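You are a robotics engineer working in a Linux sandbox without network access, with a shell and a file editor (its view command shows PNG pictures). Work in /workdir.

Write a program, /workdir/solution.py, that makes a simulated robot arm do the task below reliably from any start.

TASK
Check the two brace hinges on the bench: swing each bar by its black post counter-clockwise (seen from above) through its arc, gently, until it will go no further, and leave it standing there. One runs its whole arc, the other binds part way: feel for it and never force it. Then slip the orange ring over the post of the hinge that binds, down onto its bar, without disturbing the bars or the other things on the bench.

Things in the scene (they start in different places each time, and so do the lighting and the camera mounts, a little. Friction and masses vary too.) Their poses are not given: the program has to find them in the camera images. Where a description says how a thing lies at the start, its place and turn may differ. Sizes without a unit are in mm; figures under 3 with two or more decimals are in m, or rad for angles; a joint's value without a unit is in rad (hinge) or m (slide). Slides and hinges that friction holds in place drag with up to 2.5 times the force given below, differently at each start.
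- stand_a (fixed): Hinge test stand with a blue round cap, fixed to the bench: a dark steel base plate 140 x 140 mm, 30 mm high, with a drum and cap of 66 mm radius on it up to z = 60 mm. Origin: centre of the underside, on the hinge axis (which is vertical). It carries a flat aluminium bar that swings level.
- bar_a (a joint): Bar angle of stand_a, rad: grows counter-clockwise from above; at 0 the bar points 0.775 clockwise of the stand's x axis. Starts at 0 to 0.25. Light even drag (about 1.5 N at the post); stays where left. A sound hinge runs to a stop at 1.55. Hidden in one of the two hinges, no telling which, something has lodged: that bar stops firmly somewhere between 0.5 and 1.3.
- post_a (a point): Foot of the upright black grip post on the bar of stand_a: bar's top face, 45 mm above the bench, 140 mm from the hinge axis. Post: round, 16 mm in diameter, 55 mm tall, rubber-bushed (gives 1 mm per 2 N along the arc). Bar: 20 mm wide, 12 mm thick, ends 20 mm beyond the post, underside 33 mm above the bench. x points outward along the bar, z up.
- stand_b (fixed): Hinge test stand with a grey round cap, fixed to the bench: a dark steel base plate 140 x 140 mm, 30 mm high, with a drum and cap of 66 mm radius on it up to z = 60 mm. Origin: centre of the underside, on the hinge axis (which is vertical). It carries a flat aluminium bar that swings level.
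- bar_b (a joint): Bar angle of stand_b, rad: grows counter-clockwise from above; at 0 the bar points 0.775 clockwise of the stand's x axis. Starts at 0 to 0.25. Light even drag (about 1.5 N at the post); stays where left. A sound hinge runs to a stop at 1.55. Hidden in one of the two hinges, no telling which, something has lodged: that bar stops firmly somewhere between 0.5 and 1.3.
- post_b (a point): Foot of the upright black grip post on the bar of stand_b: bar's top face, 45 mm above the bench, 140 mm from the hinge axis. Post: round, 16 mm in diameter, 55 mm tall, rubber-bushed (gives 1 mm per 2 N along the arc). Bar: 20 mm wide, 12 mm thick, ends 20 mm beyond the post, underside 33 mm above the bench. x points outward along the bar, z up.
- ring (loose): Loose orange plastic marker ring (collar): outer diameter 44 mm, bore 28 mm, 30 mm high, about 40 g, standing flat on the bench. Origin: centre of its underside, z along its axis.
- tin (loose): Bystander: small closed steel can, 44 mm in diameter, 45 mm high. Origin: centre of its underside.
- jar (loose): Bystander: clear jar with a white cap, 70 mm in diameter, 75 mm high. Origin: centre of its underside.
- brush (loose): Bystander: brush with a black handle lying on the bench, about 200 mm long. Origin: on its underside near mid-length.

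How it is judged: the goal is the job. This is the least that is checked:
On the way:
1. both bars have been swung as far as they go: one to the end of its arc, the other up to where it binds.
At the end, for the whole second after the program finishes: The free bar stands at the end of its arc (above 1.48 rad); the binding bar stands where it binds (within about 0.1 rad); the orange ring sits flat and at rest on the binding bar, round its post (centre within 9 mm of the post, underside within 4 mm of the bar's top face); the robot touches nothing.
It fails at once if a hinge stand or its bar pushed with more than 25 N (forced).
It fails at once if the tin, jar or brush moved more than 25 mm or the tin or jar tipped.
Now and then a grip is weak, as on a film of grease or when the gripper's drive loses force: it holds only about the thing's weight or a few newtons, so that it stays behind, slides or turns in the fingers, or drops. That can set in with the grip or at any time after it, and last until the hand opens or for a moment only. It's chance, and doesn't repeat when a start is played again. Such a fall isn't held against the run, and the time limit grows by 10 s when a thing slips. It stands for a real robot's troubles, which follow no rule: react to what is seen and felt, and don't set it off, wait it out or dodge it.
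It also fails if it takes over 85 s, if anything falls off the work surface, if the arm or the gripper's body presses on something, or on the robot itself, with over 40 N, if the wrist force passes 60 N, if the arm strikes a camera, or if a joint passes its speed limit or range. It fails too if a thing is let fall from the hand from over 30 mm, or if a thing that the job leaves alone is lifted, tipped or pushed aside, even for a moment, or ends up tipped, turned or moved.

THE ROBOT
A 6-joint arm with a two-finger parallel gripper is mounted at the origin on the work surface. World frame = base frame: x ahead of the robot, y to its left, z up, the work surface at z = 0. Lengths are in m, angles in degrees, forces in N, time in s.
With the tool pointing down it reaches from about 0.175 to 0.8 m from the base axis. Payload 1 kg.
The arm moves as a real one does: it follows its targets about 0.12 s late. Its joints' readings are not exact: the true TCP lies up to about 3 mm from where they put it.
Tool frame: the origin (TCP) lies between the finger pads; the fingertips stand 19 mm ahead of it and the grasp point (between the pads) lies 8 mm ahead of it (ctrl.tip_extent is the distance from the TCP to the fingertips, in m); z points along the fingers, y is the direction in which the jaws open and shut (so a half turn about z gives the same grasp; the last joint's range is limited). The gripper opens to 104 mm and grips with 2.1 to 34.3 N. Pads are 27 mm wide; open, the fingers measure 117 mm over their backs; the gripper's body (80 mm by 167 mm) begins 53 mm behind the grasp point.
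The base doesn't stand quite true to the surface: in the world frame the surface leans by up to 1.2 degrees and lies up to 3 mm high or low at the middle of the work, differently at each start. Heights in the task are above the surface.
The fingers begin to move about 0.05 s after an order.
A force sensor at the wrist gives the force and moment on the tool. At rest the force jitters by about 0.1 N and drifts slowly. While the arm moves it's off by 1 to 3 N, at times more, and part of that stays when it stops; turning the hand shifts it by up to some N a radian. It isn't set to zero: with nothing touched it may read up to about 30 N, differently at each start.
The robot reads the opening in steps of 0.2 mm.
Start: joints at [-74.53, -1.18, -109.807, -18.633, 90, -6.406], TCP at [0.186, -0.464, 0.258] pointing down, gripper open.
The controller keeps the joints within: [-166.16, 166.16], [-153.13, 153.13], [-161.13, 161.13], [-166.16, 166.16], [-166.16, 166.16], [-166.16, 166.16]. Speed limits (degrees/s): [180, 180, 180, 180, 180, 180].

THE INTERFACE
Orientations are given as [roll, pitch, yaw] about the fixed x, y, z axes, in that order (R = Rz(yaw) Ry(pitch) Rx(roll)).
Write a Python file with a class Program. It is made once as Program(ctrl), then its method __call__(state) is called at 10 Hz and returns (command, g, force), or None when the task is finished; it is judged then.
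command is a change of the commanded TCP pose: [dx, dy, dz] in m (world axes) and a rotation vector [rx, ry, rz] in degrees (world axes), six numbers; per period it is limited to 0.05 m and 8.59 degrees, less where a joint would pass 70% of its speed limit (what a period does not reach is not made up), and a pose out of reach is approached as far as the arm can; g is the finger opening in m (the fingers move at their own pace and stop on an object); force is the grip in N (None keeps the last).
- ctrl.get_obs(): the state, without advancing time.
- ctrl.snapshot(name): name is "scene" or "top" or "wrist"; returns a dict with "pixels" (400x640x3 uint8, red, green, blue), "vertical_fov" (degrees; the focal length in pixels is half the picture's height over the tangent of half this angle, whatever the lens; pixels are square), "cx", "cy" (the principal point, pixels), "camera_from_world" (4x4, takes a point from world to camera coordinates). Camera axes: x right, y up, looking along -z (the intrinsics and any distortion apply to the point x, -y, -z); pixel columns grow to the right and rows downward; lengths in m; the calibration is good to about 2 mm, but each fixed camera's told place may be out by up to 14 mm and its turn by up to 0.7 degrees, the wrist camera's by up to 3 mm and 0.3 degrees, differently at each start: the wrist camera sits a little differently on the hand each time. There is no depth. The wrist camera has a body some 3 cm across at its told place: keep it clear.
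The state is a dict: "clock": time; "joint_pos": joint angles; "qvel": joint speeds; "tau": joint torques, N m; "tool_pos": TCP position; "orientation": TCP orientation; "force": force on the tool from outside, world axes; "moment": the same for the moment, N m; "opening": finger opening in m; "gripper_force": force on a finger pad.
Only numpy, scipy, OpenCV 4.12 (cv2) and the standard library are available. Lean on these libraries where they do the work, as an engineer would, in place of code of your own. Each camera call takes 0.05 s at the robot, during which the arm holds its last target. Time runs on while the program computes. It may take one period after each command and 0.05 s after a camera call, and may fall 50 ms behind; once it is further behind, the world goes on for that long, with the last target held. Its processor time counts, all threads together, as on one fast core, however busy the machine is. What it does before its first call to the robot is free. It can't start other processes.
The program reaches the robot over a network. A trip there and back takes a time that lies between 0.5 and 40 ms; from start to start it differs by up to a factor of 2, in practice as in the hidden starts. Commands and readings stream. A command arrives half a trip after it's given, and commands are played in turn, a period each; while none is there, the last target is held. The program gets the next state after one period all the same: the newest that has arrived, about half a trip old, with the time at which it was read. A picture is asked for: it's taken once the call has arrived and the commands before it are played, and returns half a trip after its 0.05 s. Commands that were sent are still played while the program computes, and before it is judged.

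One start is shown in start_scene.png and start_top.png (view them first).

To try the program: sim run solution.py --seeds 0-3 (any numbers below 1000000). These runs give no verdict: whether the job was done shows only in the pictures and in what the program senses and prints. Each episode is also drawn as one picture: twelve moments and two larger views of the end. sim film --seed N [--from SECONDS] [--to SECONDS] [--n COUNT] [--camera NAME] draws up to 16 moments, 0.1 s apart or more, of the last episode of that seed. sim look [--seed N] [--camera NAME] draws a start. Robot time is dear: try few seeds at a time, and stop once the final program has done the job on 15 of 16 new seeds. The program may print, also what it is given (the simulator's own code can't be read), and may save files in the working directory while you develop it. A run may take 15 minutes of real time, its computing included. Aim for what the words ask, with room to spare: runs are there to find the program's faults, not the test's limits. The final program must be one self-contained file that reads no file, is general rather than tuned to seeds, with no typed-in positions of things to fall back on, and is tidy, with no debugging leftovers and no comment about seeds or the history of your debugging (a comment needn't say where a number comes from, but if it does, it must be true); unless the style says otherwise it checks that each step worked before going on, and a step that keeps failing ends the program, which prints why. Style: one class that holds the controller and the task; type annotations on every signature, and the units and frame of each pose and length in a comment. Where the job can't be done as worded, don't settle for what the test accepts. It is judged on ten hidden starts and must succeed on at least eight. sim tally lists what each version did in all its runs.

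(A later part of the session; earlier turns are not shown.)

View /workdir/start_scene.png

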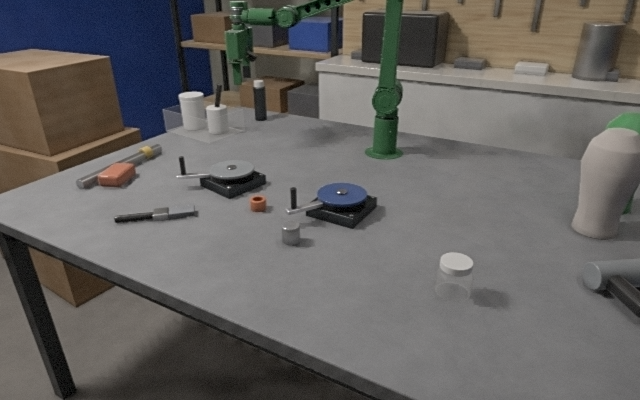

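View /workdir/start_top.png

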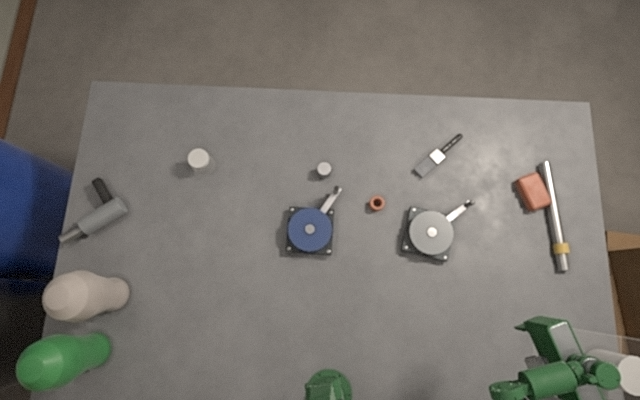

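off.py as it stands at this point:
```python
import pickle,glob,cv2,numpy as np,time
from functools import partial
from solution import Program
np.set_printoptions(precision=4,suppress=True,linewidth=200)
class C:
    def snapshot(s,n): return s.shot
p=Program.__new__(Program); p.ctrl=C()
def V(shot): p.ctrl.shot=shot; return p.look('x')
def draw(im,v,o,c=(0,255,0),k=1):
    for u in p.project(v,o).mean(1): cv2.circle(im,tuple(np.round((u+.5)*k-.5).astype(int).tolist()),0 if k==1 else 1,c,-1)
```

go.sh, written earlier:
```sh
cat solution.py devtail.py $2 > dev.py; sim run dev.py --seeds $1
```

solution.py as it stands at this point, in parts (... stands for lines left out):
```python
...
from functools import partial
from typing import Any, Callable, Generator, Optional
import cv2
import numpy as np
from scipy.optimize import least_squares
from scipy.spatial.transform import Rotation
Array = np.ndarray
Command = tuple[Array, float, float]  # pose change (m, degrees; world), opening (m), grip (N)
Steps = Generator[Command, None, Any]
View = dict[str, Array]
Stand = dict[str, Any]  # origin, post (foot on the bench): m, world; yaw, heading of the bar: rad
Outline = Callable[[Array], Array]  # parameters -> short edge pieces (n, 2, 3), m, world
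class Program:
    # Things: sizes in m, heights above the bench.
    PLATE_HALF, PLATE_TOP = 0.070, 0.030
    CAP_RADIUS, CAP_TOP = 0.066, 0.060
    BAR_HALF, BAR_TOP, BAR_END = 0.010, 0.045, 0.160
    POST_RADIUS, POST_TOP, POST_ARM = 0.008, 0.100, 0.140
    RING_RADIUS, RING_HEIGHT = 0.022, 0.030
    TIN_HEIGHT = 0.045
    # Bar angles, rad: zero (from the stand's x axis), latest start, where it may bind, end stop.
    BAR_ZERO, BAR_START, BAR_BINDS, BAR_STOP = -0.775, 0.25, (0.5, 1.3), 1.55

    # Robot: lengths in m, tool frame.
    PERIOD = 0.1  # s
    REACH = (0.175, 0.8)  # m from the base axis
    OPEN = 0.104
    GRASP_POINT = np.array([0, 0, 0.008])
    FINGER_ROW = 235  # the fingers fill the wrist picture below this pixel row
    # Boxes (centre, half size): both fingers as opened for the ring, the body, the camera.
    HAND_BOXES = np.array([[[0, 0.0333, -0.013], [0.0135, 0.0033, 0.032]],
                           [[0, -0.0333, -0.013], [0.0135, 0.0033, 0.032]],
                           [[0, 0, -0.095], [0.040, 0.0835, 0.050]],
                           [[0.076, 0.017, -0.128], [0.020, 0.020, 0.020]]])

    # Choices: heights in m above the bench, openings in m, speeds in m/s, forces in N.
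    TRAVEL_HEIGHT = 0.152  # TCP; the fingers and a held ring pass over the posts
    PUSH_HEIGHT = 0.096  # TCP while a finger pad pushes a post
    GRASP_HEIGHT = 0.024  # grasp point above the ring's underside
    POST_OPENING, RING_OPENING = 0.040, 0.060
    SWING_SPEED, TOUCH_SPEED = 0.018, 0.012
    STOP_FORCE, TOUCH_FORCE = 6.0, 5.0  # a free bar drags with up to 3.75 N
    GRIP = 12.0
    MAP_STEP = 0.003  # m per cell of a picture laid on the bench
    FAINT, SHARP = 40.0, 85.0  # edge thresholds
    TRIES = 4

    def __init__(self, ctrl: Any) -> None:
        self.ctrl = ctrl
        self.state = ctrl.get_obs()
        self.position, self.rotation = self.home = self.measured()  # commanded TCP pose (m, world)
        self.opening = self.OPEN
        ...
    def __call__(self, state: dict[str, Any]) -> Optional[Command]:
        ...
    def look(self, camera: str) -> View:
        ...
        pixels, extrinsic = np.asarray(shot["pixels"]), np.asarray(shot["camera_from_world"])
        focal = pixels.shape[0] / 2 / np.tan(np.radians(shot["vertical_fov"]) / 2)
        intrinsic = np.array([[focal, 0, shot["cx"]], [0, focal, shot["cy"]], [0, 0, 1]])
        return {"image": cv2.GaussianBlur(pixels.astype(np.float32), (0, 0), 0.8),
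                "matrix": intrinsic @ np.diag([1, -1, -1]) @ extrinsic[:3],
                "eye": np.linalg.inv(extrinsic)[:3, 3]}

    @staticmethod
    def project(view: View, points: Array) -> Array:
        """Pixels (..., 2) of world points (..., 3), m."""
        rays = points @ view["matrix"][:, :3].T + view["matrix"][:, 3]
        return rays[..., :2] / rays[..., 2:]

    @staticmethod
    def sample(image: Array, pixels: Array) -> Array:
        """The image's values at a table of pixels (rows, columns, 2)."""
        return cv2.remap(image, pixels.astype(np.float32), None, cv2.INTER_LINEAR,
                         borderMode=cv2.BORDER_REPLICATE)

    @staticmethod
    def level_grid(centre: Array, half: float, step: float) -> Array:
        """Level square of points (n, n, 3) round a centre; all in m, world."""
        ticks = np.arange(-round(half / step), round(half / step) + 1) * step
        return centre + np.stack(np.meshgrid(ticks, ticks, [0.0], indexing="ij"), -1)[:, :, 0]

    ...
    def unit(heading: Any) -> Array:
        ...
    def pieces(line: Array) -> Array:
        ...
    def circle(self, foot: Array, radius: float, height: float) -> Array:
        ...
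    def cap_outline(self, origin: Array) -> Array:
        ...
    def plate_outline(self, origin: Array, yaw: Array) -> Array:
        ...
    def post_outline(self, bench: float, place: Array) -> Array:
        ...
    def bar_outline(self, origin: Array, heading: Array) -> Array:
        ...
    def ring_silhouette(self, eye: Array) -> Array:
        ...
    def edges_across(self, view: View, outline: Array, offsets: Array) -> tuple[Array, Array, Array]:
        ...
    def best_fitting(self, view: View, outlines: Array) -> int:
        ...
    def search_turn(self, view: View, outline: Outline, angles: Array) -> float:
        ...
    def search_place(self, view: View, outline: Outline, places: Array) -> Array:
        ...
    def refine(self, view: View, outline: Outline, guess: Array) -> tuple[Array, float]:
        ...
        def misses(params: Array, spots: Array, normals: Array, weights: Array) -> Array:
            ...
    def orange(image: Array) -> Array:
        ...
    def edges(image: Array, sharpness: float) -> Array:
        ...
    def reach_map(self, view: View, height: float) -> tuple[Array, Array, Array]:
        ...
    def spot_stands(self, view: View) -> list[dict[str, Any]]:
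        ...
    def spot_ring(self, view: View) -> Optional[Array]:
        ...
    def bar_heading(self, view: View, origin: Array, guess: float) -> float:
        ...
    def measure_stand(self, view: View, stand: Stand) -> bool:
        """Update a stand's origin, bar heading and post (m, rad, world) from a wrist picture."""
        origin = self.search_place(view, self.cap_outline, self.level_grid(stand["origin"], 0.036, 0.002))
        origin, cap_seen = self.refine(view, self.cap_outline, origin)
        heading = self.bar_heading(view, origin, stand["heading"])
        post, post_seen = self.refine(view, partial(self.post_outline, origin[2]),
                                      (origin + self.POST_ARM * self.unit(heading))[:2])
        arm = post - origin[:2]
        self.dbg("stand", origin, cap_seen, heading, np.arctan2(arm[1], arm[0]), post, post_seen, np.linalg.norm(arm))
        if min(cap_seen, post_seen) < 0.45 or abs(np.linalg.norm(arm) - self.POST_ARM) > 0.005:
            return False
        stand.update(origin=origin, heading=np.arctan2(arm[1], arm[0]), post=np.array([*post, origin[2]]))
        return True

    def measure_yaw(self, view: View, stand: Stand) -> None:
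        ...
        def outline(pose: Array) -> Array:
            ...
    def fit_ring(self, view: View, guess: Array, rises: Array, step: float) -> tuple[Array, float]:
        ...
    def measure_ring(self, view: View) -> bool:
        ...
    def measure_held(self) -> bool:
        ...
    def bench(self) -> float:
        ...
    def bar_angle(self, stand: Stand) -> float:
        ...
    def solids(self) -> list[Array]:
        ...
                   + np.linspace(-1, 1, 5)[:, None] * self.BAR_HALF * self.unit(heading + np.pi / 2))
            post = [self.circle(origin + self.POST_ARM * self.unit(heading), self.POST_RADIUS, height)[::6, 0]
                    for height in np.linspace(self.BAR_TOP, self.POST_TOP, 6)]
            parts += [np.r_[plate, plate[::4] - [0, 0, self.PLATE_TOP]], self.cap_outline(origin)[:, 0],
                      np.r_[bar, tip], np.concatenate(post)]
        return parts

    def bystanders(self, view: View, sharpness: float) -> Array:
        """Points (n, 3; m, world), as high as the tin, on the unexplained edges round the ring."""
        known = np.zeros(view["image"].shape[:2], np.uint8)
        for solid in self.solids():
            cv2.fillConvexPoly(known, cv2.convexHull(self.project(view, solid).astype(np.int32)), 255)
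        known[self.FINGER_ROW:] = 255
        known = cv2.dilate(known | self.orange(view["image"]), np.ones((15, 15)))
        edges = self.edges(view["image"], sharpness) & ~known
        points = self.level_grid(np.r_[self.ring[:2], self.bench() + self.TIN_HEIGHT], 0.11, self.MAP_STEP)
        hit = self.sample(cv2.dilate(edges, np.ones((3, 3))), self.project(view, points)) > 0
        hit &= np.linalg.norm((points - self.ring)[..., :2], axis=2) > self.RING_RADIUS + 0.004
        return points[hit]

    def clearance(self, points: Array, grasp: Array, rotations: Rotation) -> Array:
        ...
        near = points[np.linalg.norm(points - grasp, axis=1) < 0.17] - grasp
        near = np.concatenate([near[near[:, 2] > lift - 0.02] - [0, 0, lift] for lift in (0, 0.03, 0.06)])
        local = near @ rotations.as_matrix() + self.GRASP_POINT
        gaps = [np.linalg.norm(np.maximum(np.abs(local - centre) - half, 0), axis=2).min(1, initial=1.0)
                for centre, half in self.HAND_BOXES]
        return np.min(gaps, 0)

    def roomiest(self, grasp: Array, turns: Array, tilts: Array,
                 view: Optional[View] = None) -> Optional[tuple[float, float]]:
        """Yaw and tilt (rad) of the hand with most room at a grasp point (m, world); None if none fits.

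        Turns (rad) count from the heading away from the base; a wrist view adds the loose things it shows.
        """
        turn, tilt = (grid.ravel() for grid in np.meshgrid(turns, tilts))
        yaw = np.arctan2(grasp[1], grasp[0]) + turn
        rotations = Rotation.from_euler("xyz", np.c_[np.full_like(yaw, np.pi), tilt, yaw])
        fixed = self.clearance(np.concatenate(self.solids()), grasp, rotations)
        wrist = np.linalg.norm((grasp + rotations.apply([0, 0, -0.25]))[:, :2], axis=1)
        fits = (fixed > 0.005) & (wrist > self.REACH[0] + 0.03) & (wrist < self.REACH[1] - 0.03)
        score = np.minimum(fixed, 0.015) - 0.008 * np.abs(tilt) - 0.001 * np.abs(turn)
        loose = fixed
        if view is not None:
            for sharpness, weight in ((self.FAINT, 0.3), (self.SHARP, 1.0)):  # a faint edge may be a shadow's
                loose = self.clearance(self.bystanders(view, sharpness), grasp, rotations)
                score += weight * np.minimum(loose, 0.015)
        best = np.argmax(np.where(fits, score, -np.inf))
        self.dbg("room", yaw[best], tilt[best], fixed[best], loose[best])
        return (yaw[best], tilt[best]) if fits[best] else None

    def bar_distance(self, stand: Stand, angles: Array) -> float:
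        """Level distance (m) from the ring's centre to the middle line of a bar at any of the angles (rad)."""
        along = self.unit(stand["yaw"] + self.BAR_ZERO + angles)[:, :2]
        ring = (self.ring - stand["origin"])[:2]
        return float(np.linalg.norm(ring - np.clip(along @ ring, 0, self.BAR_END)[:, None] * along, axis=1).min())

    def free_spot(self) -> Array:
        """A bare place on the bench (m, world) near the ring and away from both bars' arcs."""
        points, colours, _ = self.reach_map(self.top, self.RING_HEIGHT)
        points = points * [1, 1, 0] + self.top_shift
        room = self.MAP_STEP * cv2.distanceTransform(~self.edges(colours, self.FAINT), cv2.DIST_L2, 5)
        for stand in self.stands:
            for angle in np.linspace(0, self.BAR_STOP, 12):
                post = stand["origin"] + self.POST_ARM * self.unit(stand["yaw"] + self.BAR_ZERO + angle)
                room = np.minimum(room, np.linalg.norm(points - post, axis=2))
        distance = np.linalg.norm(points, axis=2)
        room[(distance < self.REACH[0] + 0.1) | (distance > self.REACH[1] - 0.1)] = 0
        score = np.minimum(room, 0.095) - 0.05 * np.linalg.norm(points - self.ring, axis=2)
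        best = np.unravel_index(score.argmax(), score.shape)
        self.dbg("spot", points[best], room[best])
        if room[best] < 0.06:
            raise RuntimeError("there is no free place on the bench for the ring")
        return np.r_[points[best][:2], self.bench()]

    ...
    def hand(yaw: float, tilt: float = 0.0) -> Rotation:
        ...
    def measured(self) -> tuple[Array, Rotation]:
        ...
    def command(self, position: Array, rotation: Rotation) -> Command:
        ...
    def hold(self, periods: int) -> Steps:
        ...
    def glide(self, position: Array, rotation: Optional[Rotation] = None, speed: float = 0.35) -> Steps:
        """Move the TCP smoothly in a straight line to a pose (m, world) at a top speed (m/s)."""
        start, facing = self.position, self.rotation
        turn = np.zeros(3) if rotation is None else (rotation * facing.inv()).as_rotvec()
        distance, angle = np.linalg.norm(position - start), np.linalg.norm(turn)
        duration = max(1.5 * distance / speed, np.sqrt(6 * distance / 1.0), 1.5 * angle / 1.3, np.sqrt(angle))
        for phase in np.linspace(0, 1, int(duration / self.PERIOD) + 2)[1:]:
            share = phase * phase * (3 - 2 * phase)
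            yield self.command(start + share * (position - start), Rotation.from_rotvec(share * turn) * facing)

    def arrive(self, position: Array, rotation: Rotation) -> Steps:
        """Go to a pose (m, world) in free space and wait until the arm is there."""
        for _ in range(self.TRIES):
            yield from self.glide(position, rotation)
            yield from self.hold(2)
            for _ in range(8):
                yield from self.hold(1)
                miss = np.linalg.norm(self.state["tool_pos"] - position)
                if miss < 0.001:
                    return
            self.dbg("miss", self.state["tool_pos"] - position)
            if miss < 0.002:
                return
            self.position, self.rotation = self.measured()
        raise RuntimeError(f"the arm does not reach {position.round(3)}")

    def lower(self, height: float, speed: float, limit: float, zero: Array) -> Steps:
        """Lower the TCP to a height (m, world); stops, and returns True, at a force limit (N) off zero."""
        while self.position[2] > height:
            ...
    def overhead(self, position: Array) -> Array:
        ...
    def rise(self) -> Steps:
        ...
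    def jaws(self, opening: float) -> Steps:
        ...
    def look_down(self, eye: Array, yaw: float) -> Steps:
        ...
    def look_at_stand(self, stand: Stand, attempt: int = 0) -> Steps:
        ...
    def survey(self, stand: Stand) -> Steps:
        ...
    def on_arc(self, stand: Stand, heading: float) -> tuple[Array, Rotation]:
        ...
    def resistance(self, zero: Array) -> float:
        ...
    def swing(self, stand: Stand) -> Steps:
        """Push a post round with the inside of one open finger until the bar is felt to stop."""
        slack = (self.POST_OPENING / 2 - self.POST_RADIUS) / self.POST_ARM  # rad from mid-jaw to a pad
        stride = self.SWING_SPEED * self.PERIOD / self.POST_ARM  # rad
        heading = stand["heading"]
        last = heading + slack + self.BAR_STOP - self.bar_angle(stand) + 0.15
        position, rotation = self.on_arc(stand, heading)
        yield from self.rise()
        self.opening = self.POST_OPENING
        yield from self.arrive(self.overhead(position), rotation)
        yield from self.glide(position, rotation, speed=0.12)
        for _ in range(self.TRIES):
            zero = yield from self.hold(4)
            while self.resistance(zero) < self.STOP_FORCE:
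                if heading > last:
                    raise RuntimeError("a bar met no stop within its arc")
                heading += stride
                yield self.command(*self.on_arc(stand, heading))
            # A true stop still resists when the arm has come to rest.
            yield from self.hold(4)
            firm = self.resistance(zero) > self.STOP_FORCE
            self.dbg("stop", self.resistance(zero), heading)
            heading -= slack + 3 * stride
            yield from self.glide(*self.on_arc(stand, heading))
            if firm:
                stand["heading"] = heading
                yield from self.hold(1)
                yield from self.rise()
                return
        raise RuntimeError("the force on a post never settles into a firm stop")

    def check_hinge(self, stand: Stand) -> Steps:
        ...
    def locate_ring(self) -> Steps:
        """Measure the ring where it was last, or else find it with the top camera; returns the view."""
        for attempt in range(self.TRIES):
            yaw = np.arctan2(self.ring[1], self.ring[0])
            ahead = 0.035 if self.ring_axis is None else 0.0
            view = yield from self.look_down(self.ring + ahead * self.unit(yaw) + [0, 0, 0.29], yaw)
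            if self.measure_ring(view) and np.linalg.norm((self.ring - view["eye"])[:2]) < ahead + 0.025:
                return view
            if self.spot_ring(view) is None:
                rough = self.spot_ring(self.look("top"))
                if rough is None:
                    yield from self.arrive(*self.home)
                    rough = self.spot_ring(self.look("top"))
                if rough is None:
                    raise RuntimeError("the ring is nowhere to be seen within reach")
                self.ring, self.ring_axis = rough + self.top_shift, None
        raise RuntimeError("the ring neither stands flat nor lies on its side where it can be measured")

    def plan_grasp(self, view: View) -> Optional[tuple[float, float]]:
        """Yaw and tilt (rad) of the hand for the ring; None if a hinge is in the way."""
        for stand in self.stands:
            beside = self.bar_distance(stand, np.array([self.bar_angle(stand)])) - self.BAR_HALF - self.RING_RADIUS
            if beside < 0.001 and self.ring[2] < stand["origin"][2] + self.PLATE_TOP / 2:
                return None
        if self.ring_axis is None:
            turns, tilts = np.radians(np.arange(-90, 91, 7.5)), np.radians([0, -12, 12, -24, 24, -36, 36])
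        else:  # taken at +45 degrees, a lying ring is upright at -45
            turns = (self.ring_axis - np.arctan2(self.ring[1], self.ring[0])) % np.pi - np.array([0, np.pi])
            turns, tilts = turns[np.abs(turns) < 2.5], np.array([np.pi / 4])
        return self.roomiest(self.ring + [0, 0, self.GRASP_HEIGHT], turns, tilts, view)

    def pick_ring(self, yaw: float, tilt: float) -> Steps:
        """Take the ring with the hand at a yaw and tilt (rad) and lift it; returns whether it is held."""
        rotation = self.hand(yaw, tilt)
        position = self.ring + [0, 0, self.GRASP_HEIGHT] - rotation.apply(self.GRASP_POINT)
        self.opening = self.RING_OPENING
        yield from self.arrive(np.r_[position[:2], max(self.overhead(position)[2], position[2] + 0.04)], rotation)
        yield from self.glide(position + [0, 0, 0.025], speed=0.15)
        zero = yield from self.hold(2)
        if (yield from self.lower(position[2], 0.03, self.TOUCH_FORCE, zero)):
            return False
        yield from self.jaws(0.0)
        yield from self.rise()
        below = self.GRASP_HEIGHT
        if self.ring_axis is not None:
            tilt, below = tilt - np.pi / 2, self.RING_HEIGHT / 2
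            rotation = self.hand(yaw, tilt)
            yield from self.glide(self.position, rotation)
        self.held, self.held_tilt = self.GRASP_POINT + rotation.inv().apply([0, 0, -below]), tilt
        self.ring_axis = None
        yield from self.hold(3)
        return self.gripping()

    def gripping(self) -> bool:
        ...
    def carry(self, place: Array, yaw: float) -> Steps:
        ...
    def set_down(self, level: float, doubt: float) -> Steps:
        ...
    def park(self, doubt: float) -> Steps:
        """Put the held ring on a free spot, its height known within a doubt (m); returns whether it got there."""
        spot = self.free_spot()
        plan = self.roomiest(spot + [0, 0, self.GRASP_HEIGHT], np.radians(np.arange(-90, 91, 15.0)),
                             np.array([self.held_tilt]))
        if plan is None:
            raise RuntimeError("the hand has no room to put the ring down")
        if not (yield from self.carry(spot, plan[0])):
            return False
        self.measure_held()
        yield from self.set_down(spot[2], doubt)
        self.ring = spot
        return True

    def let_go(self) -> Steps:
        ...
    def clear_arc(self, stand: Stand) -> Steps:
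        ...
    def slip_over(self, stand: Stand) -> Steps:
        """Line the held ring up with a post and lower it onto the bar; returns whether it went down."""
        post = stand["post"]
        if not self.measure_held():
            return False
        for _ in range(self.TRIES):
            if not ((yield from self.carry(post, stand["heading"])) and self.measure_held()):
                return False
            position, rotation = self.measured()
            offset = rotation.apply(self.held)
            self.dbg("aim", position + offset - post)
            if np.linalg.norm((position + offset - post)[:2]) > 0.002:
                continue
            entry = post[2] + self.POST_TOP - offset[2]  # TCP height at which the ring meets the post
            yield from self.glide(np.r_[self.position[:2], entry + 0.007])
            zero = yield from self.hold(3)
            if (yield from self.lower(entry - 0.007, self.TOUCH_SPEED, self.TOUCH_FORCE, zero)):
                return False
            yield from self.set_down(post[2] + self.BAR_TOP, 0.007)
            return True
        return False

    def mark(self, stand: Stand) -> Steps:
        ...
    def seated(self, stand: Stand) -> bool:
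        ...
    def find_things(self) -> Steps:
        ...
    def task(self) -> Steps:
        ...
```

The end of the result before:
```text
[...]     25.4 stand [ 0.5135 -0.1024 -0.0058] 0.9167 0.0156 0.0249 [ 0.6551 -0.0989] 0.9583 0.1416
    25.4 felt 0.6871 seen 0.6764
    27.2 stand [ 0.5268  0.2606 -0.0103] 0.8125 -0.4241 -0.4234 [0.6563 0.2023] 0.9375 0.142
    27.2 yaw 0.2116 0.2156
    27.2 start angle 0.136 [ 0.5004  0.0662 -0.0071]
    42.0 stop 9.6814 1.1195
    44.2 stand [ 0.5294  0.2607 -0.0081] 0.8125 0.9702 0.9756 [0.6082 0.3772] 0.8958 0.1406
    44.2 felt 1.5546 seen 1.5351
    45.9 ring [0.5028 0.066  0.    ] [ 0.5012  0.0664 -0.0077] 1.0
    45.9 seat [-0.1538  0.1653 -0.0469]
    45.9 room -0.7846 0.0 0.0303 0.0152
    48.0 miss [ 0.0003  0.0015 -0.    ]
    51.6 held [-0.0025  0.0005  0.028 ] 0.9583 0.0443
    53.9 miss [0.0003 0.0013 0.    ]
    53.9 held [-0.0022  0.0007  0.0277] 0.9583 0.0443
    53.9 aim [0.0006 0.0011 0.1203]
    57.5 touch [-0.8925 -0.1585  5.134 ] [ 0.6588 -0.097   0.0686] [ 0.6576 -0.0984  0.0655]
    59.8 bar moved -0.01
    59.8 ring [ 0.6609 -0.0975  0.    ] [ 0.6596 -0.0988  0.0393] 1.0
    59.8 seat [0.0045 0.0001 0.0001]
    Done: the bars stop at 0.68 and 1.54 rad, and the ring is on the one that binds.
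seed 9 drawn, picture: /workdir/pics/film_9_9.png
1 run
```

```bash
cd /workdir; cat > t10.py <<'E'
from off import *
p.dbg=lambda *a:None
a=[];b=[];c=[]
for f in sorted(glob.glob('data/run*'))[-4:]:
    log,sh,tr=pickle.load(open(f,'rb'))
    s=sh[-2]; v=V(s); st=min(s['stands'],key=p.bar_angle)
    im=cv2.resize(s['pixels'][:,:,::-1],None,fx=2,fy=2); draw(im,v,p.post_outline(st['post'][2],st['post'][:2]),k=2); draw(im,v,p.bar_outline(st['origin'],[st['heading']]),(0,0,255),2); a.append(im[320:700,380:760])
    s=sh[-1]; v=V(s); im=cv2.resize(s['pixels'][:,:,::-1],None,fx=3,fy=3); draw(im,v,p.post_outline(st['post'][2],st['post'][:2]),k=3); b.append(im[100:480,700:1080])
    s=[s for s in sh[2:] if s['st']['opening']>.09 and s['st']['tool_pos'][2]<.17][0]; v=V(s); p.stands=s['stands']; p.measure_ring(v); im=cv2.resize(s['pixels'][:,:,::-1],None,fx=1.5,fy=1.5)
    draw(im,v,np.concatenate(p.solids())[:,None],(255,0,0),1.5); q=p.bystanders(v,85.)
    if len(q): draw(im,v,q[:,None],(0,255,0),1.5)
    c.append(im[30:410,290:670])
cv2.imwrite('m.png',np.vstack([np.hstack(x) for x in(a,b,c)]))
E
python3 t10.py
```

View /workdir/m.png

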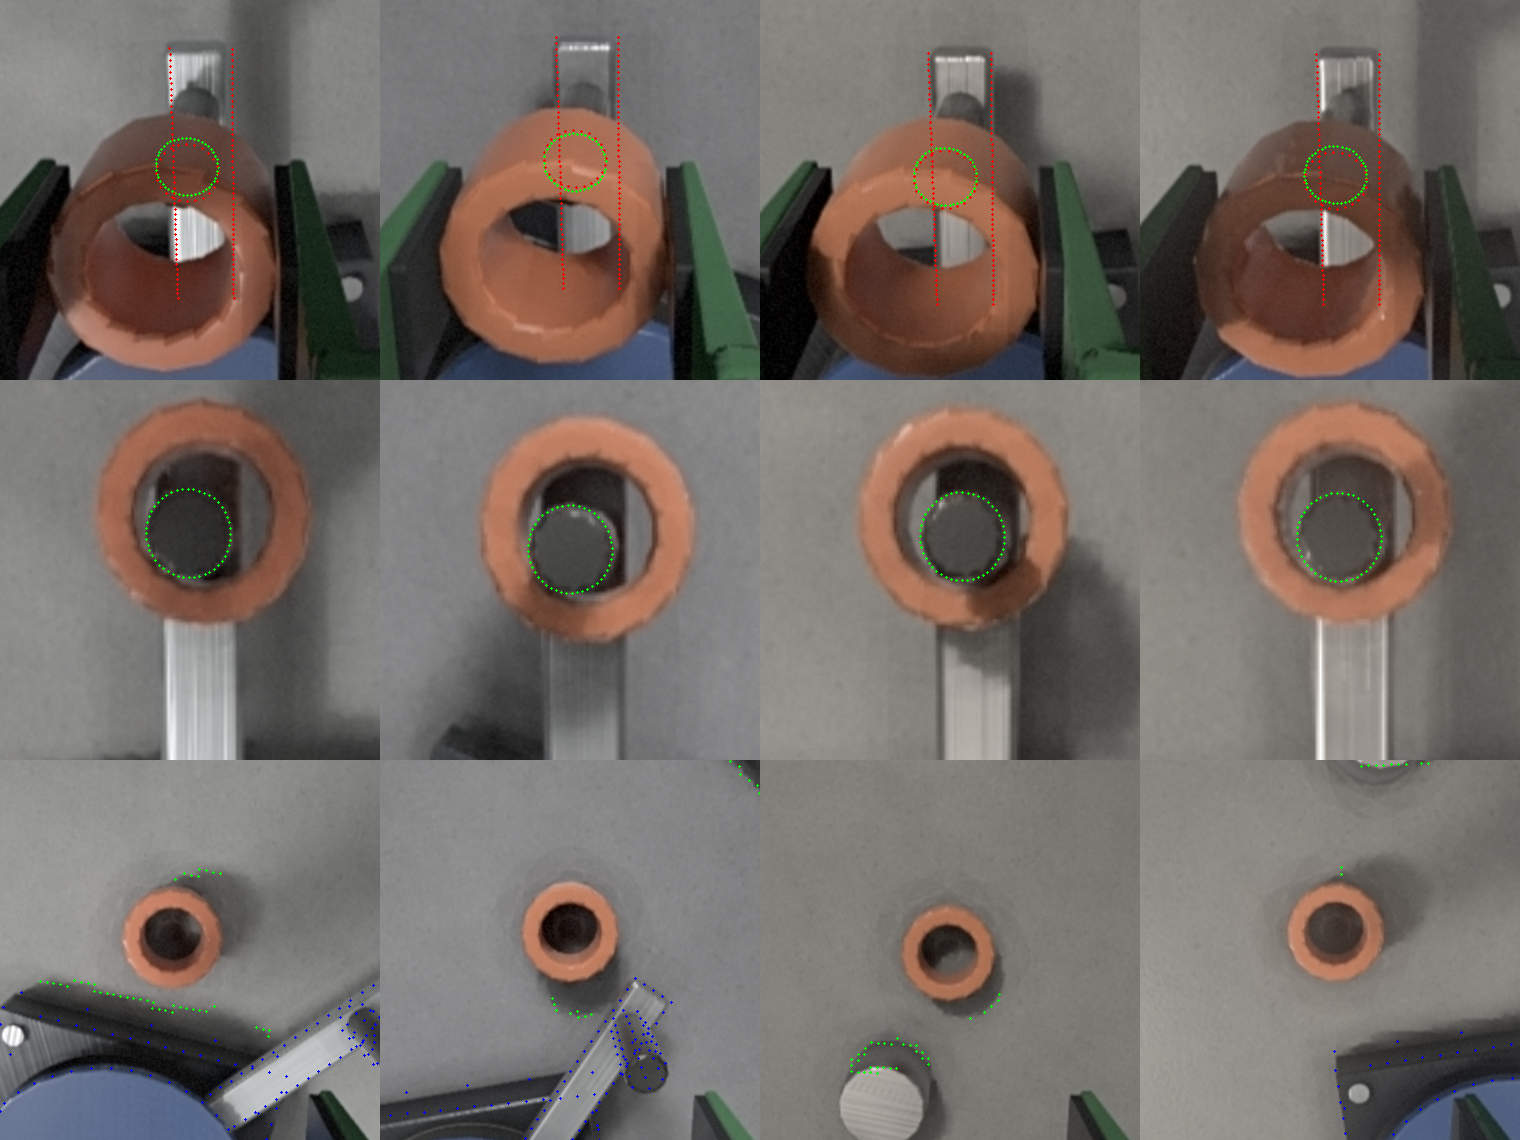

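```bash
cd /workdir; python3 - <<'E'
s=open('solution.py').read()
def rep(a,b):
    global s
    assert a in s,a; s=s.replace(a,b)
def sub(a,b,new):
    global s
    i=s.index(a); j=s.index(b,i) if b else len(s); s=s[:i]+new+s[j:]
rep("    TIN_HEIGHT = 0.045","    TIN_RADIUS, TIN_HEIGHT = 0.022, 0.045")
rep("    FAINT, SHARP = 40.0, 85.0  # edge thresholds\n","")
rep("~self.edges(colours, self.FAINT)","~self.edges(colours, 40.0)")
rep("def bystanders(self, view: View, sharpness: float) -> Array:",'''def tin_rim(self, view: View) -> Array:
        """Points (n, 3; m, world) on the tin's upper rim; none unless it stands near the ring."""
        outline = partial(self.circle, radius=self.TIN_RADIUS, height=self.TIN_HEIGHT)
        places = self.level_grid(np.r_[self.ring[:2], self.bench()], 0.09, 0.002)
        places = places[np.linalg.norm((places - self.ring)[..., :2], axis=2) > 0.8 * (self.TIN_RADIUS + self.RING_RADIUS)]
        origin, seen = self.refine(view, outline, self.search_place(view, outline, places))
        self.dbg("tin", origin - self.ring, seen)
        return outline(origin)[:, 0] if seen > 0.65 else np.empty((0, 3))

    def stray_edges(self, view: View) -> Array:''')
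rep("on the unexplained edges round the ring.","on other edges round the ring: things or shadows.")
rep('self.edges(view["image"], sharpness)','self.edges(view["image"], 70.0)')
rep("        fixed = self.clearance(np.concatenate(self.solids()), grasp, rotations)\n","        solids = self.solids() + ([] if view is None else [self.tin_rim(view)])\n        gap = self.clearance(np.concatenate(solids), grasp, rotations)\n")
sub("        loose = fixed\n","        best = np.argmax(np.where",'''        if view is not None:
            score += 0.5 * np.minimum(self.clearance(self.stray_edges(view), grasp, rotations), 0.015)
''')
rep("fixed[best], loose[best]","gap[best]"); rep("(fixed > 0.005)","(gap > 0.005)"); rep("np.minimum(fixed,","np.minimum(gap,")
sub("    def arrive","    def lower",'''    def arrive(self, position: Array, rotation: Rotation) -> Steps:
        """Go to a pose (m, world) in free space and wait until the arm is there."""
        for attempt in range(self.TRIES):
            yield from self.glide(position, rotation)
            yield from self.hold(2)
            for _ in range(8):
                yield from self.hold(1)
                if np.linalg.norm(self.state["tool_pos"] - position) < 0.001 * (1 + attempt):
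                    return
            self.dbg("miss", self.state["tool_pos"] - position)
            self.position, self.rotation = self.measured()
        raise RuntimeError(f"the arm does not reach {position.round(3)}")

''')
rep("0.018, 0.012","0.018, 0.010")
open('solution.py','w').write(s)
E
cat > t11.py <<'E'
from off import *
p.dbg=lambda *a:print(*a)
for f in sorted(glob.glob('data/run*'))[-4:]:
    log,sh,tr=pickle.load(open(f,'rb'))
    for s in [s for s in sh[2:] if s['st']['opening']>.09 and s['st']['tool_pos'][2]<.17]:
        v=V(s); p.stands=s['stands']; p.measure_ring(v); p.plan_grasp(v)
E
python3 t11.py
cat > lying.py <<'E'
def _task(s):
    yield from s.find_things()
    yield from s.locate_ring()
    yaw=np.arctan2(s.ring[1],s.ring[0])+0.3
    yield from s.pick_ring(yaw,-np.pi/4)
    spot=s.free_spot(); r=s.hand(yaw,np.pi/4)
    yield from s.arrive(spot+[0,0,.15],r)
    yield from s.glide(spot+[0,0,.045],speed=.1)
    z=yield from s.hold(3)
    yield from s.lower(spot[2]+.015,.01,3.,z)
    yield from s.jaws(.07)
    yield from s.rise()
    s.dbg('laid down')
    yield from s.mark(s.stands[0])
    print('ok')
Program.task=_task
E
sh go.sh 2 lying.py
```

```text
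ring [0.6882 0.1373 0.    ] [ 0.6867  0.1377 -0.0031] 1.0
tin [-0.0478  0.0468  0.0027] 0.4166666666666667
room 0.5906622713800604 0.0 0.01598387557212194
ring [ 0.5899 -0.0651  0.    ] [ 0.5881 -0.0648 -0.0061] 0.9791666666666666
tin [-0.0968 -0.0798 -0.0256] 0.16666666666666666
room -0.8951459761492049 0.0 0.06322170738099389
ring [ 0.6174 -0.1761  0.    ] [ 0.6177 -0.176  -0.0066] 1.0
tin [-0.0849  0.0399 -0.0152] 0.3541666666666667
room 0.11517026589771168 0.4188790204786391 0.01607451604663299
ring [ 0.5575 -0.3062  0.    ] [ 0.5569 -0.3053 -0.0096] 1.0
tin [ 0.0221  0.0141 -0.2147] 0.16666666666666666
room -0.5015259063412323 0.0 0.06913857704048879
ring [0.7168 0.0463 0.    ] [ 0.7144  0.0466 -0.0103] 0.9791666666666666
tin [-0.0811  0.0293 -0.0117] 1.0
room 0.32692109394469787 0.0 0.034589353606929864
ring [ 0.6427 -0.026   0.    ] [ 0.6408 -0.0258 -0.0083] 0.9791666666666666
tin [ 0.0928 -0.0228 -0.0186] 0.5625
room -0.8257083232549618 0.0 0.01573803650893009
ring [0.5028 0.066  0.    ] [ 0.5012  0.0664 -0.0077] 1.0
tin [-0.0836 -0.0977 -0.0191] 0.2916666666666667
room -0.2610126090075532 0.0 0.01971214572110362
seed 2: ran (19.72 s, 0.25 s of it while the program computed)
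  peaks (forces smoothed over 0.04 s; joint_speed as a share of its limit): {'wrist_N': 4.79, 'joint_speed': 0.67}
  printed:
    data/run_1799214165632369626.pkl
    2.4 stand [ 0.4472 -0.1866 -0.0106] 0.9792 -0.8368 -0.8377 [ 0.5411 -0.291 ] 1.0 0.1404
    2.4 yaw -0.2277 -0.2292
    4.2 ring [ 0.575  -0.0086  0.    ] [ 0.5733 -0.0077 -0.0082] 1.0
    9.2 spot [ 0.6722 -0.0816 -0.0106] 0.0953
    14.0 touch [-0.721   0.5696  3.5424] [ 0.6725 -0.0819  0.0298] [ 0.6722 -0.0816  0.0274]
    15.5 laid down
    18.2 ring [ 0.664  -0.0871  0.    ] [ 0.6661 -0.0856 -0.0067] 0.3958
    18.2 lying [ 0.6605 -0.0866 -0.0106] (0.03536008670926094, 0.04249101132154465) 0.2552
    18.2 seat [ 0.1194  0.2044 -0.045 ]
    18.2 tin [-0.075  -0.0682  0.0226] 0.1667
    18.2 room 0.2552 0.7854 0.1211
    Stopped: the hand has no room to take the ring
seed 2 drawn, picture: /workdir/pics/film_10_2.png
1 run
```

```bash
cd /workdir; python3 - <<'E'
s=open('solution.py').read()
def rep(a,b):
    global s
    assert a in s,a; s=s.replace(a,b)
def sub(a,b,new):
    global s
    i=s.index(a); j=s.index(b,i) if b else len(s); s=s[:i]+new+s[j:]
sub("    def roomiest","    def bar_distance",'''    def roomiest(self, grasp: Array, yaws: Array, tilts: Array, liked: float,
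                 view: Optional[View] = None) -> Optional[tuple[float, float]]:
        """Of these yaws and tilts (rad), those with most room at a grasp point (m, world); None if none fit.

        A hand near the liked yaw and near upright is preferred; a wrist view adds the loose things it shows.
        """
        yaw, tilt = (grid.ravel() for grid in np.meshgrid(yaws, tilts))
        rotations = Rotation.from_euler("xyz", np.c_[np.full_like(yaw, np.pi), tilt, yaw])
        solids = self.solids() + ([] if view is None else [self.tin_rim(view)])
        gap = self.clearance(np.concatenate(solids), grasp, rotations)
        wrist = np.linalg.norm((grasp + rotations.apply(self.WRIST))[:, :2], axis=1)
        fits = ((gap > 0.005) & (wrist > self.REACH[0] + 0.03) & (wrist < self.REACH[1] - 0.03)
                & (np.abs(yaw - self.bearing(grasp)) < self.MAX_TURN))
        score = np.minimum(gap, 0.012) - 0.008 * np.abs(tilt) - 0.001 * np.abs(yaw - liked)
        if view is not None:
            score += 0.5 * np.minimum(self.clearance(self.stray_edges(view), grasp, rotations), 0.015)
        best = np.argmax(np.where(fits, score, -np.inf))
        self.dbg("room", yaw[best] - liked, tilt[best], gap[best])
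        return (yaw[best], tilt[best]) if fits[best] else None

    def placing_yaw(self, level: Array, liked: float) -> float:
        """Yaw (rad) near a liked one at which the hand can stand the held ring on a point (m, world)."""
        grasp = level - self.hand(liked, self.held_tilt).apply(self.held - self.GRASP_POINT) * [0, 0, 1]
        plan = self.roomiest(grasp, liked + self.TURNS, np.array([self.held_tilt]), liked)
        if plan is None:
            raise RuntimeError("the hand has no room to put the ring down")
        return plan[0]

''')
rep("    FINGER_ROW","    WRIST = np.array([0, 0, -0.25])  # the point that has to stay within reach when the hand leans\n    MAX_TURN = 2.0  # rad, of the hand's yaw from its bearing\n    FINGER_ROW")
rep("    TRIES = 4\n","    TURNS, TILTS = np.radians(np.arange(-90, 91, 7.5)), np.radians(np.arange(-36, 37, 12))  # tried for room\n    TRIES = 4\n")
rep('''    @staticmethod
    def pieces''','''    @staticmethod
    def bearing(vector: Array) -> float:
        """Heading (rad) of a vector in world axes; for a point, its heading from the base."""
        return float(np.arctan2(vector[1], vector[0]))

    @staticmethod
    def pieces''')
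rep("heading=np.arctan2(arm[1], arm[0])","heading=self.bearing(arm)")
rep("yaw = np.arctan2(self.ring[1], self.ring[0])","yaw = self.bearing(self.ring)")
sub("        if self.ring_axis is None:\n            turns","    def pick_ring",'''        bearing = self.bearing(self.ring)
        if self.ring_axis is None:
            yaws, tilts = bearing + self.TURNS, self.TILTS
        else:  # taken leaning 45 degrees one way, a lying ring is upright at 45 the other way
            yaws, tilts = self.ring_axis + np.pi * np.arange(-1, 2), np.radians([45, -45])
        return self.roomiest(self.ring + [0, 0, self.GRASP_HEIGHT], yaws, tilts, bearing, view)

''')
rep("tilt - np.pi / 2, self.RING_HEIGHT / 2","-tilt, self.RING_HEIGHT / 2")
sub("        plan = self.roomiest(spot","        self.measure_held()\n        yield from self.set_down(spot",'''        if not (yield from self.carry(spot, self.placing_yaw(spot, self.bearing(spot)))):
            return False
''')
rep('''        for _ in range(self.TRIES):
            if not ((yield from self.carry(post, stand["heading"]))''','''        # At the yaw from which the post was measured, the wrist camera's mounting error cancels.
        yaw = self.placing_yaw(post + [0, 0, self.BAR_TOP], stand["heading"])
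        for _ in range(self.TRIES):
            if not ((yield from self.carry(post, yaw))''')
sub("        start, facing = self.position, self.rotation","    def arrive",'''        # Interpolating roll, tilt and yaw keeps the hand from turning round through the last joint's limit.
        start, down = self.position, self.hand(0.0)
        first, last = ((turn * down).as_euler("xyz")
                       for turn in (self.rotation, self.rotation if rotation is None else rotation))
        distance, angle = np.linalg.norm(position - start), np.linalg.norm(last - first)
        duration = max(1.5 * distance / speed, np.sqrt(6 * distance / self.ACCELERATION),
                       1.5 * angle / self.TURN_SPEED, np.sqrt(6 * angle / self.TURN_ACCELERATION))
        for phase in np.linspace(0, 1, int(duration / self.PERIOD) + 2)[1:]:
            share = phase * phase * (3 - 2 * phase)
            yield self.command(start + share * (position - start),
                               Rotation.from_euler("xyz", first + share * (last - first)) * down)

''')
rep("    STOP_FORCE, TOUCH","    ACCELERATION, TURN_SPEED, TURN_ACCELERATION = 1.0, 1.3, 6.0  # m/s^2, rad/s, rad/s^2\n    STOP_FORCE, TOUCH")
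open('solution.py','w').write(s)
E
sh go.sh 2 lying.py
```

```text
seed 2: stopped at 20.82 s: the arm or the gripper's body pressed on something with over 40 N (arm forearm on stand_b_c26) (20.82 s, 0.21 s of it while the program computed)
  peaks (forces smoothed over 0.04 s; joint_speed as a share of its limit): {'wrist_N': 5.15, 'joint_speed': 0.66}
  printed:
    data/run_1799214220626046650.pkl
    2.3 stand [ 0.4471 -0.1866 -0.0108] 1.0 -0.8368 -0.8376 [ 0.5411 -0.291 ] 0.9792 0.1405
    2.3 yaw -0.2276 -0.228
    4.2 ring [ 0.575 -0.008  0.   ] [ 0.5733 -0.0077 -0.0083] 1.0
    9.2 spot [ 0.6721 -0.0816 -0.0108] 0.0953
    14.0 touch [-0.745   0.5624  3.7549] [ 0.6725 -0.0818  0.0298] [ 0.6721 -0.0816  0.0272]
    15.5 laid down
    18.2 ring [ 0.664  -0.0871  0.    ] [ 0.6666 -0.0855 -0.0046] 0.375
    18.2 lying [ 0.6605 -0.0865 -0.0108] (0.035364169627428055, 0.04254654794931412) 0.2606
    18.2 seat [ 0.1194  0.2044 -0.045 ]
    18.2 tin [-0.1403 -0.0925 -0.1008] 0.1875
    18.2 room 0.3909 -0.7854 0.0529
seed 2 drawn, picture: /workdir/pics/film_11_2.png
1 run
```

```bash
cd /workdir; sim film --seed 2 --from 18.5 --to 20.8 --n 4 --camera scene; cat > fk.py <<'E'
import pickle,glob,numpy as np
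from scipy.optimize import least_squares
from scipy.spatial.transform import Rotation as R
np.set_printoptions(precision=4,suppress=True,linewidth=200)
L=[s for f in glob.glob('data/run*') for s in pickle.load(open(f,'rb'))[0]][::5]
q=np.radians([s['joint_pos'] for s in L]); P=np.array([s['tool_pos'] for s in L]); Z=R.from_euler('xyz',[s['orientation'] for s in L],degrees=True).apply([0,0,1])
r=P[:,0]*np.cos(q[:,0])+P[:,1]*np.sin(q[:,0]); t=-P[:,0]*np.sin(q[:,0])+P[:,1]*np.cos(q[:,0])
zr=Z[:,0]*np.cos(q[:,0])+Z[:,1]*np.sin(q[:,0]); zt=-Z[:,0]*np.sin(q[:,0])+Z[:,1]*np.cos(q[:,0])
print(np.linalg.lstsq(np.c_[np.ones(len(t)),zt],t)[:2])
for s3 in(1,-1):
 for s4 in(1,-1):
  a=q[:,1];b=a+s3*q[:,2];c=b+s4*q[:,3]
  A=np.c_[np.ones(len(a)),np.exp(-1j*a),np.exp(-1j*b),np.exp(-1j*c),zr+1j*Z[:,2]]
  x,res=np.linalg.lstsq(A,r+1j*P[:,2])[:2]; print(s3,s4,x,res)
print(pickle.load(open(sorted(glob.glob('data/run*'))[-1],'rb'))[0][-1])
E
python3 fk.py
```

View /workdir/pics/film_11_2.png

```text
picture: /workdir/pics/part_0_2.png
(array([0.0558, 0.1868]), array([0.]))
1 1 [ 0.2038+0.1695j  0.6058+0.4415j -0.0884+0.4587j -0.0055-0.1605j  0.2571-0.0321j] [0.4366]
1 -1 [0.3792+0.2828j 0.051 +0.1609j 0.0793+0.2211j 0.1216-0.1745j 0.3493+0.0986j] [0.6229]
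-1 1 [-0.    +0.208j   0.    +0.3523j -0.    +0.3626j -0.    +0.1605j  0.1868-0.j    ] [0.]
-1 -1 [-0.0043+0.2069j -0.0005+0.3531j -0.0058+0.3647j  0.0045+0.0005j  0.1883+0.1638j] [0.0004]
{'clock': 18.225, 'joint_pos': array([-10.8154,  26.0941, -94.7339, -30.836 ,  89.9257,  -3.5516]), 'qvel': array([ 1.5645,  0.2509,  0.2602,  0.2107,  5.8902, -0.2866]), 'tau': array([ -0.763 , -11.572 ,   9.4111,  -1.5246,   0.0687,   0.0567]), 'tool_pos': array([ 0.6261, -0.0631,  0.1517]), 'orientation': array([179.9254,  -0.0034,  -7.2638]), 'force': array([  0.1671,  -5.7361, -23.0875]), 'moment': array([ 0.3951, -0.0852,  0.0125]), 'gripper_force': 0.0, 'opening': 0.103812, 'cmd': array([ 0.6263, -0.0639,  0.1516])}
```

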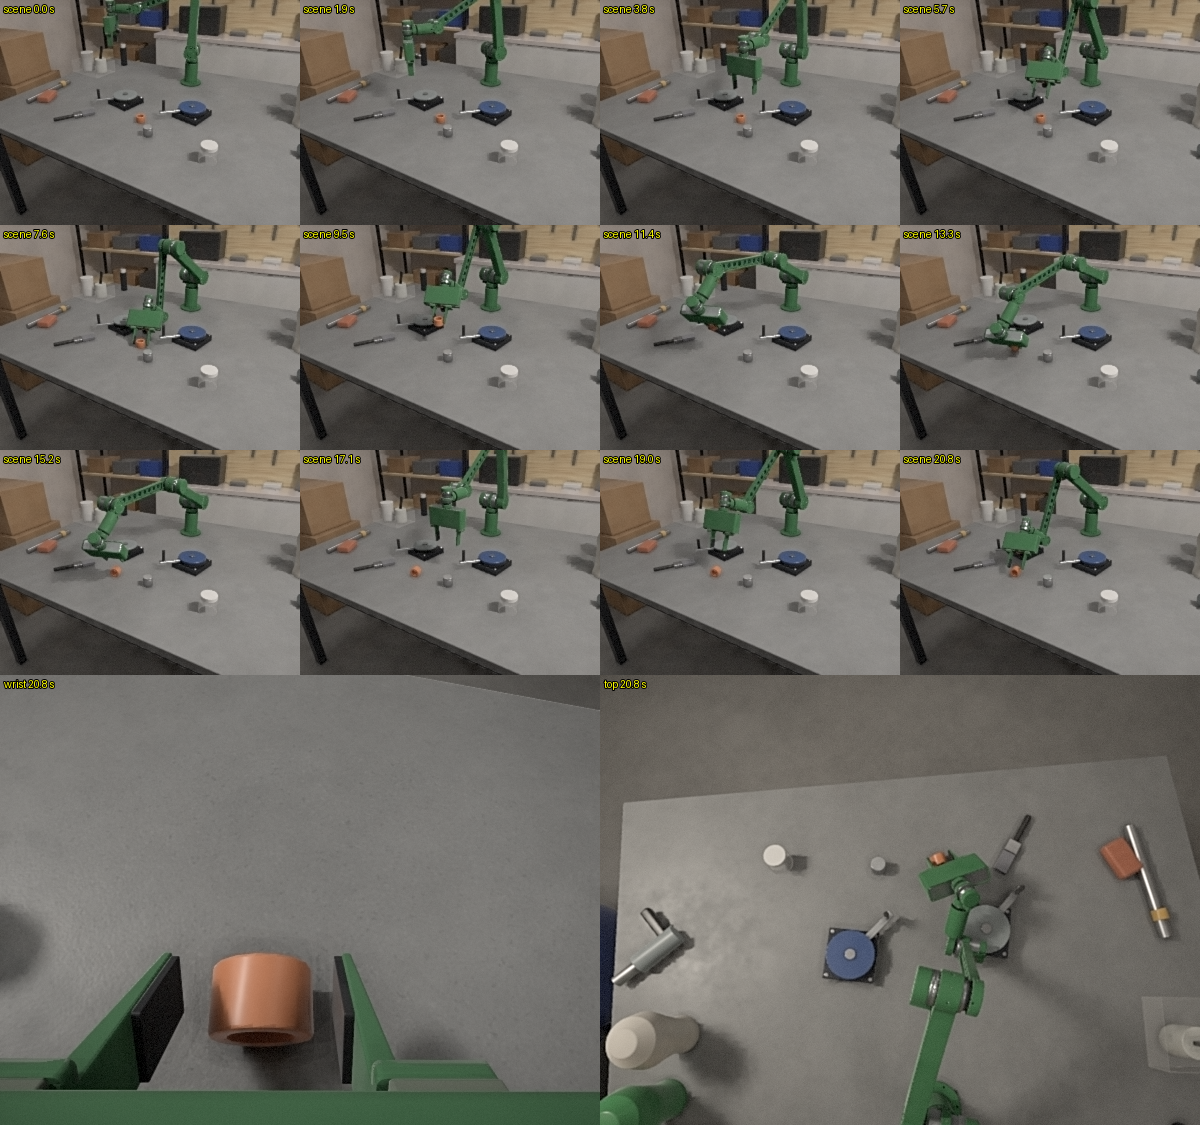

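```bash
cd /workdir; python3 - <<'E'
s=open('solution.py').read()
def rep(a,b):
    global s
    assert a in s,a; s=s.replace(a,b)
def sub(a,b,new):
    global s
    i=s.index(a); j=s.index(b,i) if b else len(s); s=s[:i]+new+s[j:]
sub("    WRIST = ","    MAX_TURN",'''    # Links: TCP to joint 5, joint 5 to the forearm's end, joint 5 aside of the base axis.
    HAND_LINK, WRIST_LINK, WRIST_ASIDE = 0.187, 0.160, 0.056
    SHOULDER, ARM_SPAN = np.array([0, 0, 0.208]), (0.15, 0.68)  # world; usable span from it to the forearm's end
    FOREARM_RADIUS = 0.055
''')
sub("        wrist = np.linalg.norm((grasp","        score = np.minimum(gap",'''        fits = (gap > 0.005) & self.arm_fits(grasp, rotations) & (np.abs(yaw - self.bearing(grasp)) < self.MAX_TURN)
''')
rep("    def roomiest",'''    def arm_fits(self, grasp: Array, rotations: Rotation) -> Array:
        """Per rotation, whether the arm reaches a grasp point (m, world) with its forearm above the posts."""
        fingers = rotations.apply([0, 0, 1])
        wrist = grasp - (self.GRASP_POINT[2] + self.HAND_LINK) * fingers
        plane = np.arctan2(wrist[:, 1], wrist[:, 0]) - np.arctan2(self.WRIST_ASIDE, np.hypot(*wrist.T[:2]))
        link = np.cross(fingers, self.unit(plane + np.pi / 2))
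        forearm = wrist - self.WRIST_LINK * link / np.linalg.norm(link, axis=1, keepdims=True)
        span = np.linalg.norm(forearm - self.SHOULDER, axis=1)
        return ((span > self.ARM_SPAN[0]) & (span < self.ARM_SPAN[1])
                & (forearm[:, 2] - self.FOREARM_RADIUS > self.bench() + self.POST_TOP))

    def roomiest''')
rep("MAX_TURN = 2.0","MAX_TURN = 2.1")
rep("plan = self.roomiest(grasp, liked + self.TURNS,","plan = self.roomiest(grasp, liked + 2 * self.TURNS,")
open('solution.py','w').write(s)
E
cat > lying.py <<'E'
def _task(s):
    yield from s.find_things()
    view=yield from s.locate_ring()
    yaw=np.arctan2(s.ring[1],s.ring[0])+0.3
    yield from s.pick_ring(yaw,-np.pi/4)
    spot=np.array([.6,-.02,s.bench()]); r=s.hand(yaw+.4,np.pi/4)
    yield from s.arrive(spot+[0,0,.15],r)
    yield from s.glide(spot+[0,0,.045],speed=.1)
    z=yield from s.hold(3)
    yield from s.lower(spot[2]+.015,.01,3.,z)
    yield from s.jaws(.07)
    yield from s.rise()
    s.dbg('laid down')
    s.ring=np.array([.4,.05,0])
    yield from s.mark(s.stands[0])
    print('ok')
Program.task=_task
E
sh go.sh 2 lying.py
```

```text
seed 2: ran (38.55 s, 0.18 s of it while the program computed)
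  peaks (forces smoothed over 0.04 s; joint_speed as a share of its limit): {'wrist_N': 8.11, 'joint_speed': 0.7}
  printed:
    data/run_1799214280060247591.pkl
    2.3 stand [ 0.4471 -0.1866 -0.0108] 1.0 -0.8368 -0.8373 [ 0.5411 -0.291 ] 0.9792 0.1405
    2.3 yaw -0.2273 -0.2274
    4.2 ring [ 0.575 -0.008  0.   ] [ 0.5732 -0.0077 -0.0085] 0.9792
    13.9 touch [-0.3509 -0.0851  3.6005] [ 0.6004 -0.0203  0.0303] [ 0.6    -0.02    0.0282]
    15.4 laid down
    18.6 ring [ 0.5941 -0.0281  0.    ] [ 0.595  -0.0257 -0.009 ] 0.4167
    18.6 lying [ 0.5901 -0.0283 -0.0108] (0.035338062793016434, 0.04274734854698181) 0.6579
    18.6 seat [ 0.049   0.2626 -0.045 ]
    18.6 tin [ 0.0704  0.0881 -0.0197] 0.2917
    18.6 room 0.7059 0.7854 0.0457
    25.8 held [-0.0152  0.      0.0151] 0.8125 0.0443
    25.8 room 2.3562 -0.7854 0.0095
    28.2 miss [ 0.0011  0.0033 -0.0002]
    28.7 held [-0.0149  0.      0.015 ] 0.8333 0.0443
    28.7 aim [-0.0001 -0.0001  0.1203]
    32.7 touch [-0.8482  0.2372  3.2932] [ 0.5415 -0.2912  0.0555] [ 0.5411 -0.2909  0.0534]
    37.2 bar moved 0.005
    37.2 ring [ 0.5402 -0.2894  0.    ] [ 0.5391 -0.2901  0.0348] 1.0
    37.2 seat [-0.002   0.0009  0.0006]
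    ok
seed 2 drawn, picture: /workdir/pics/film_12_2.png
1 run
```

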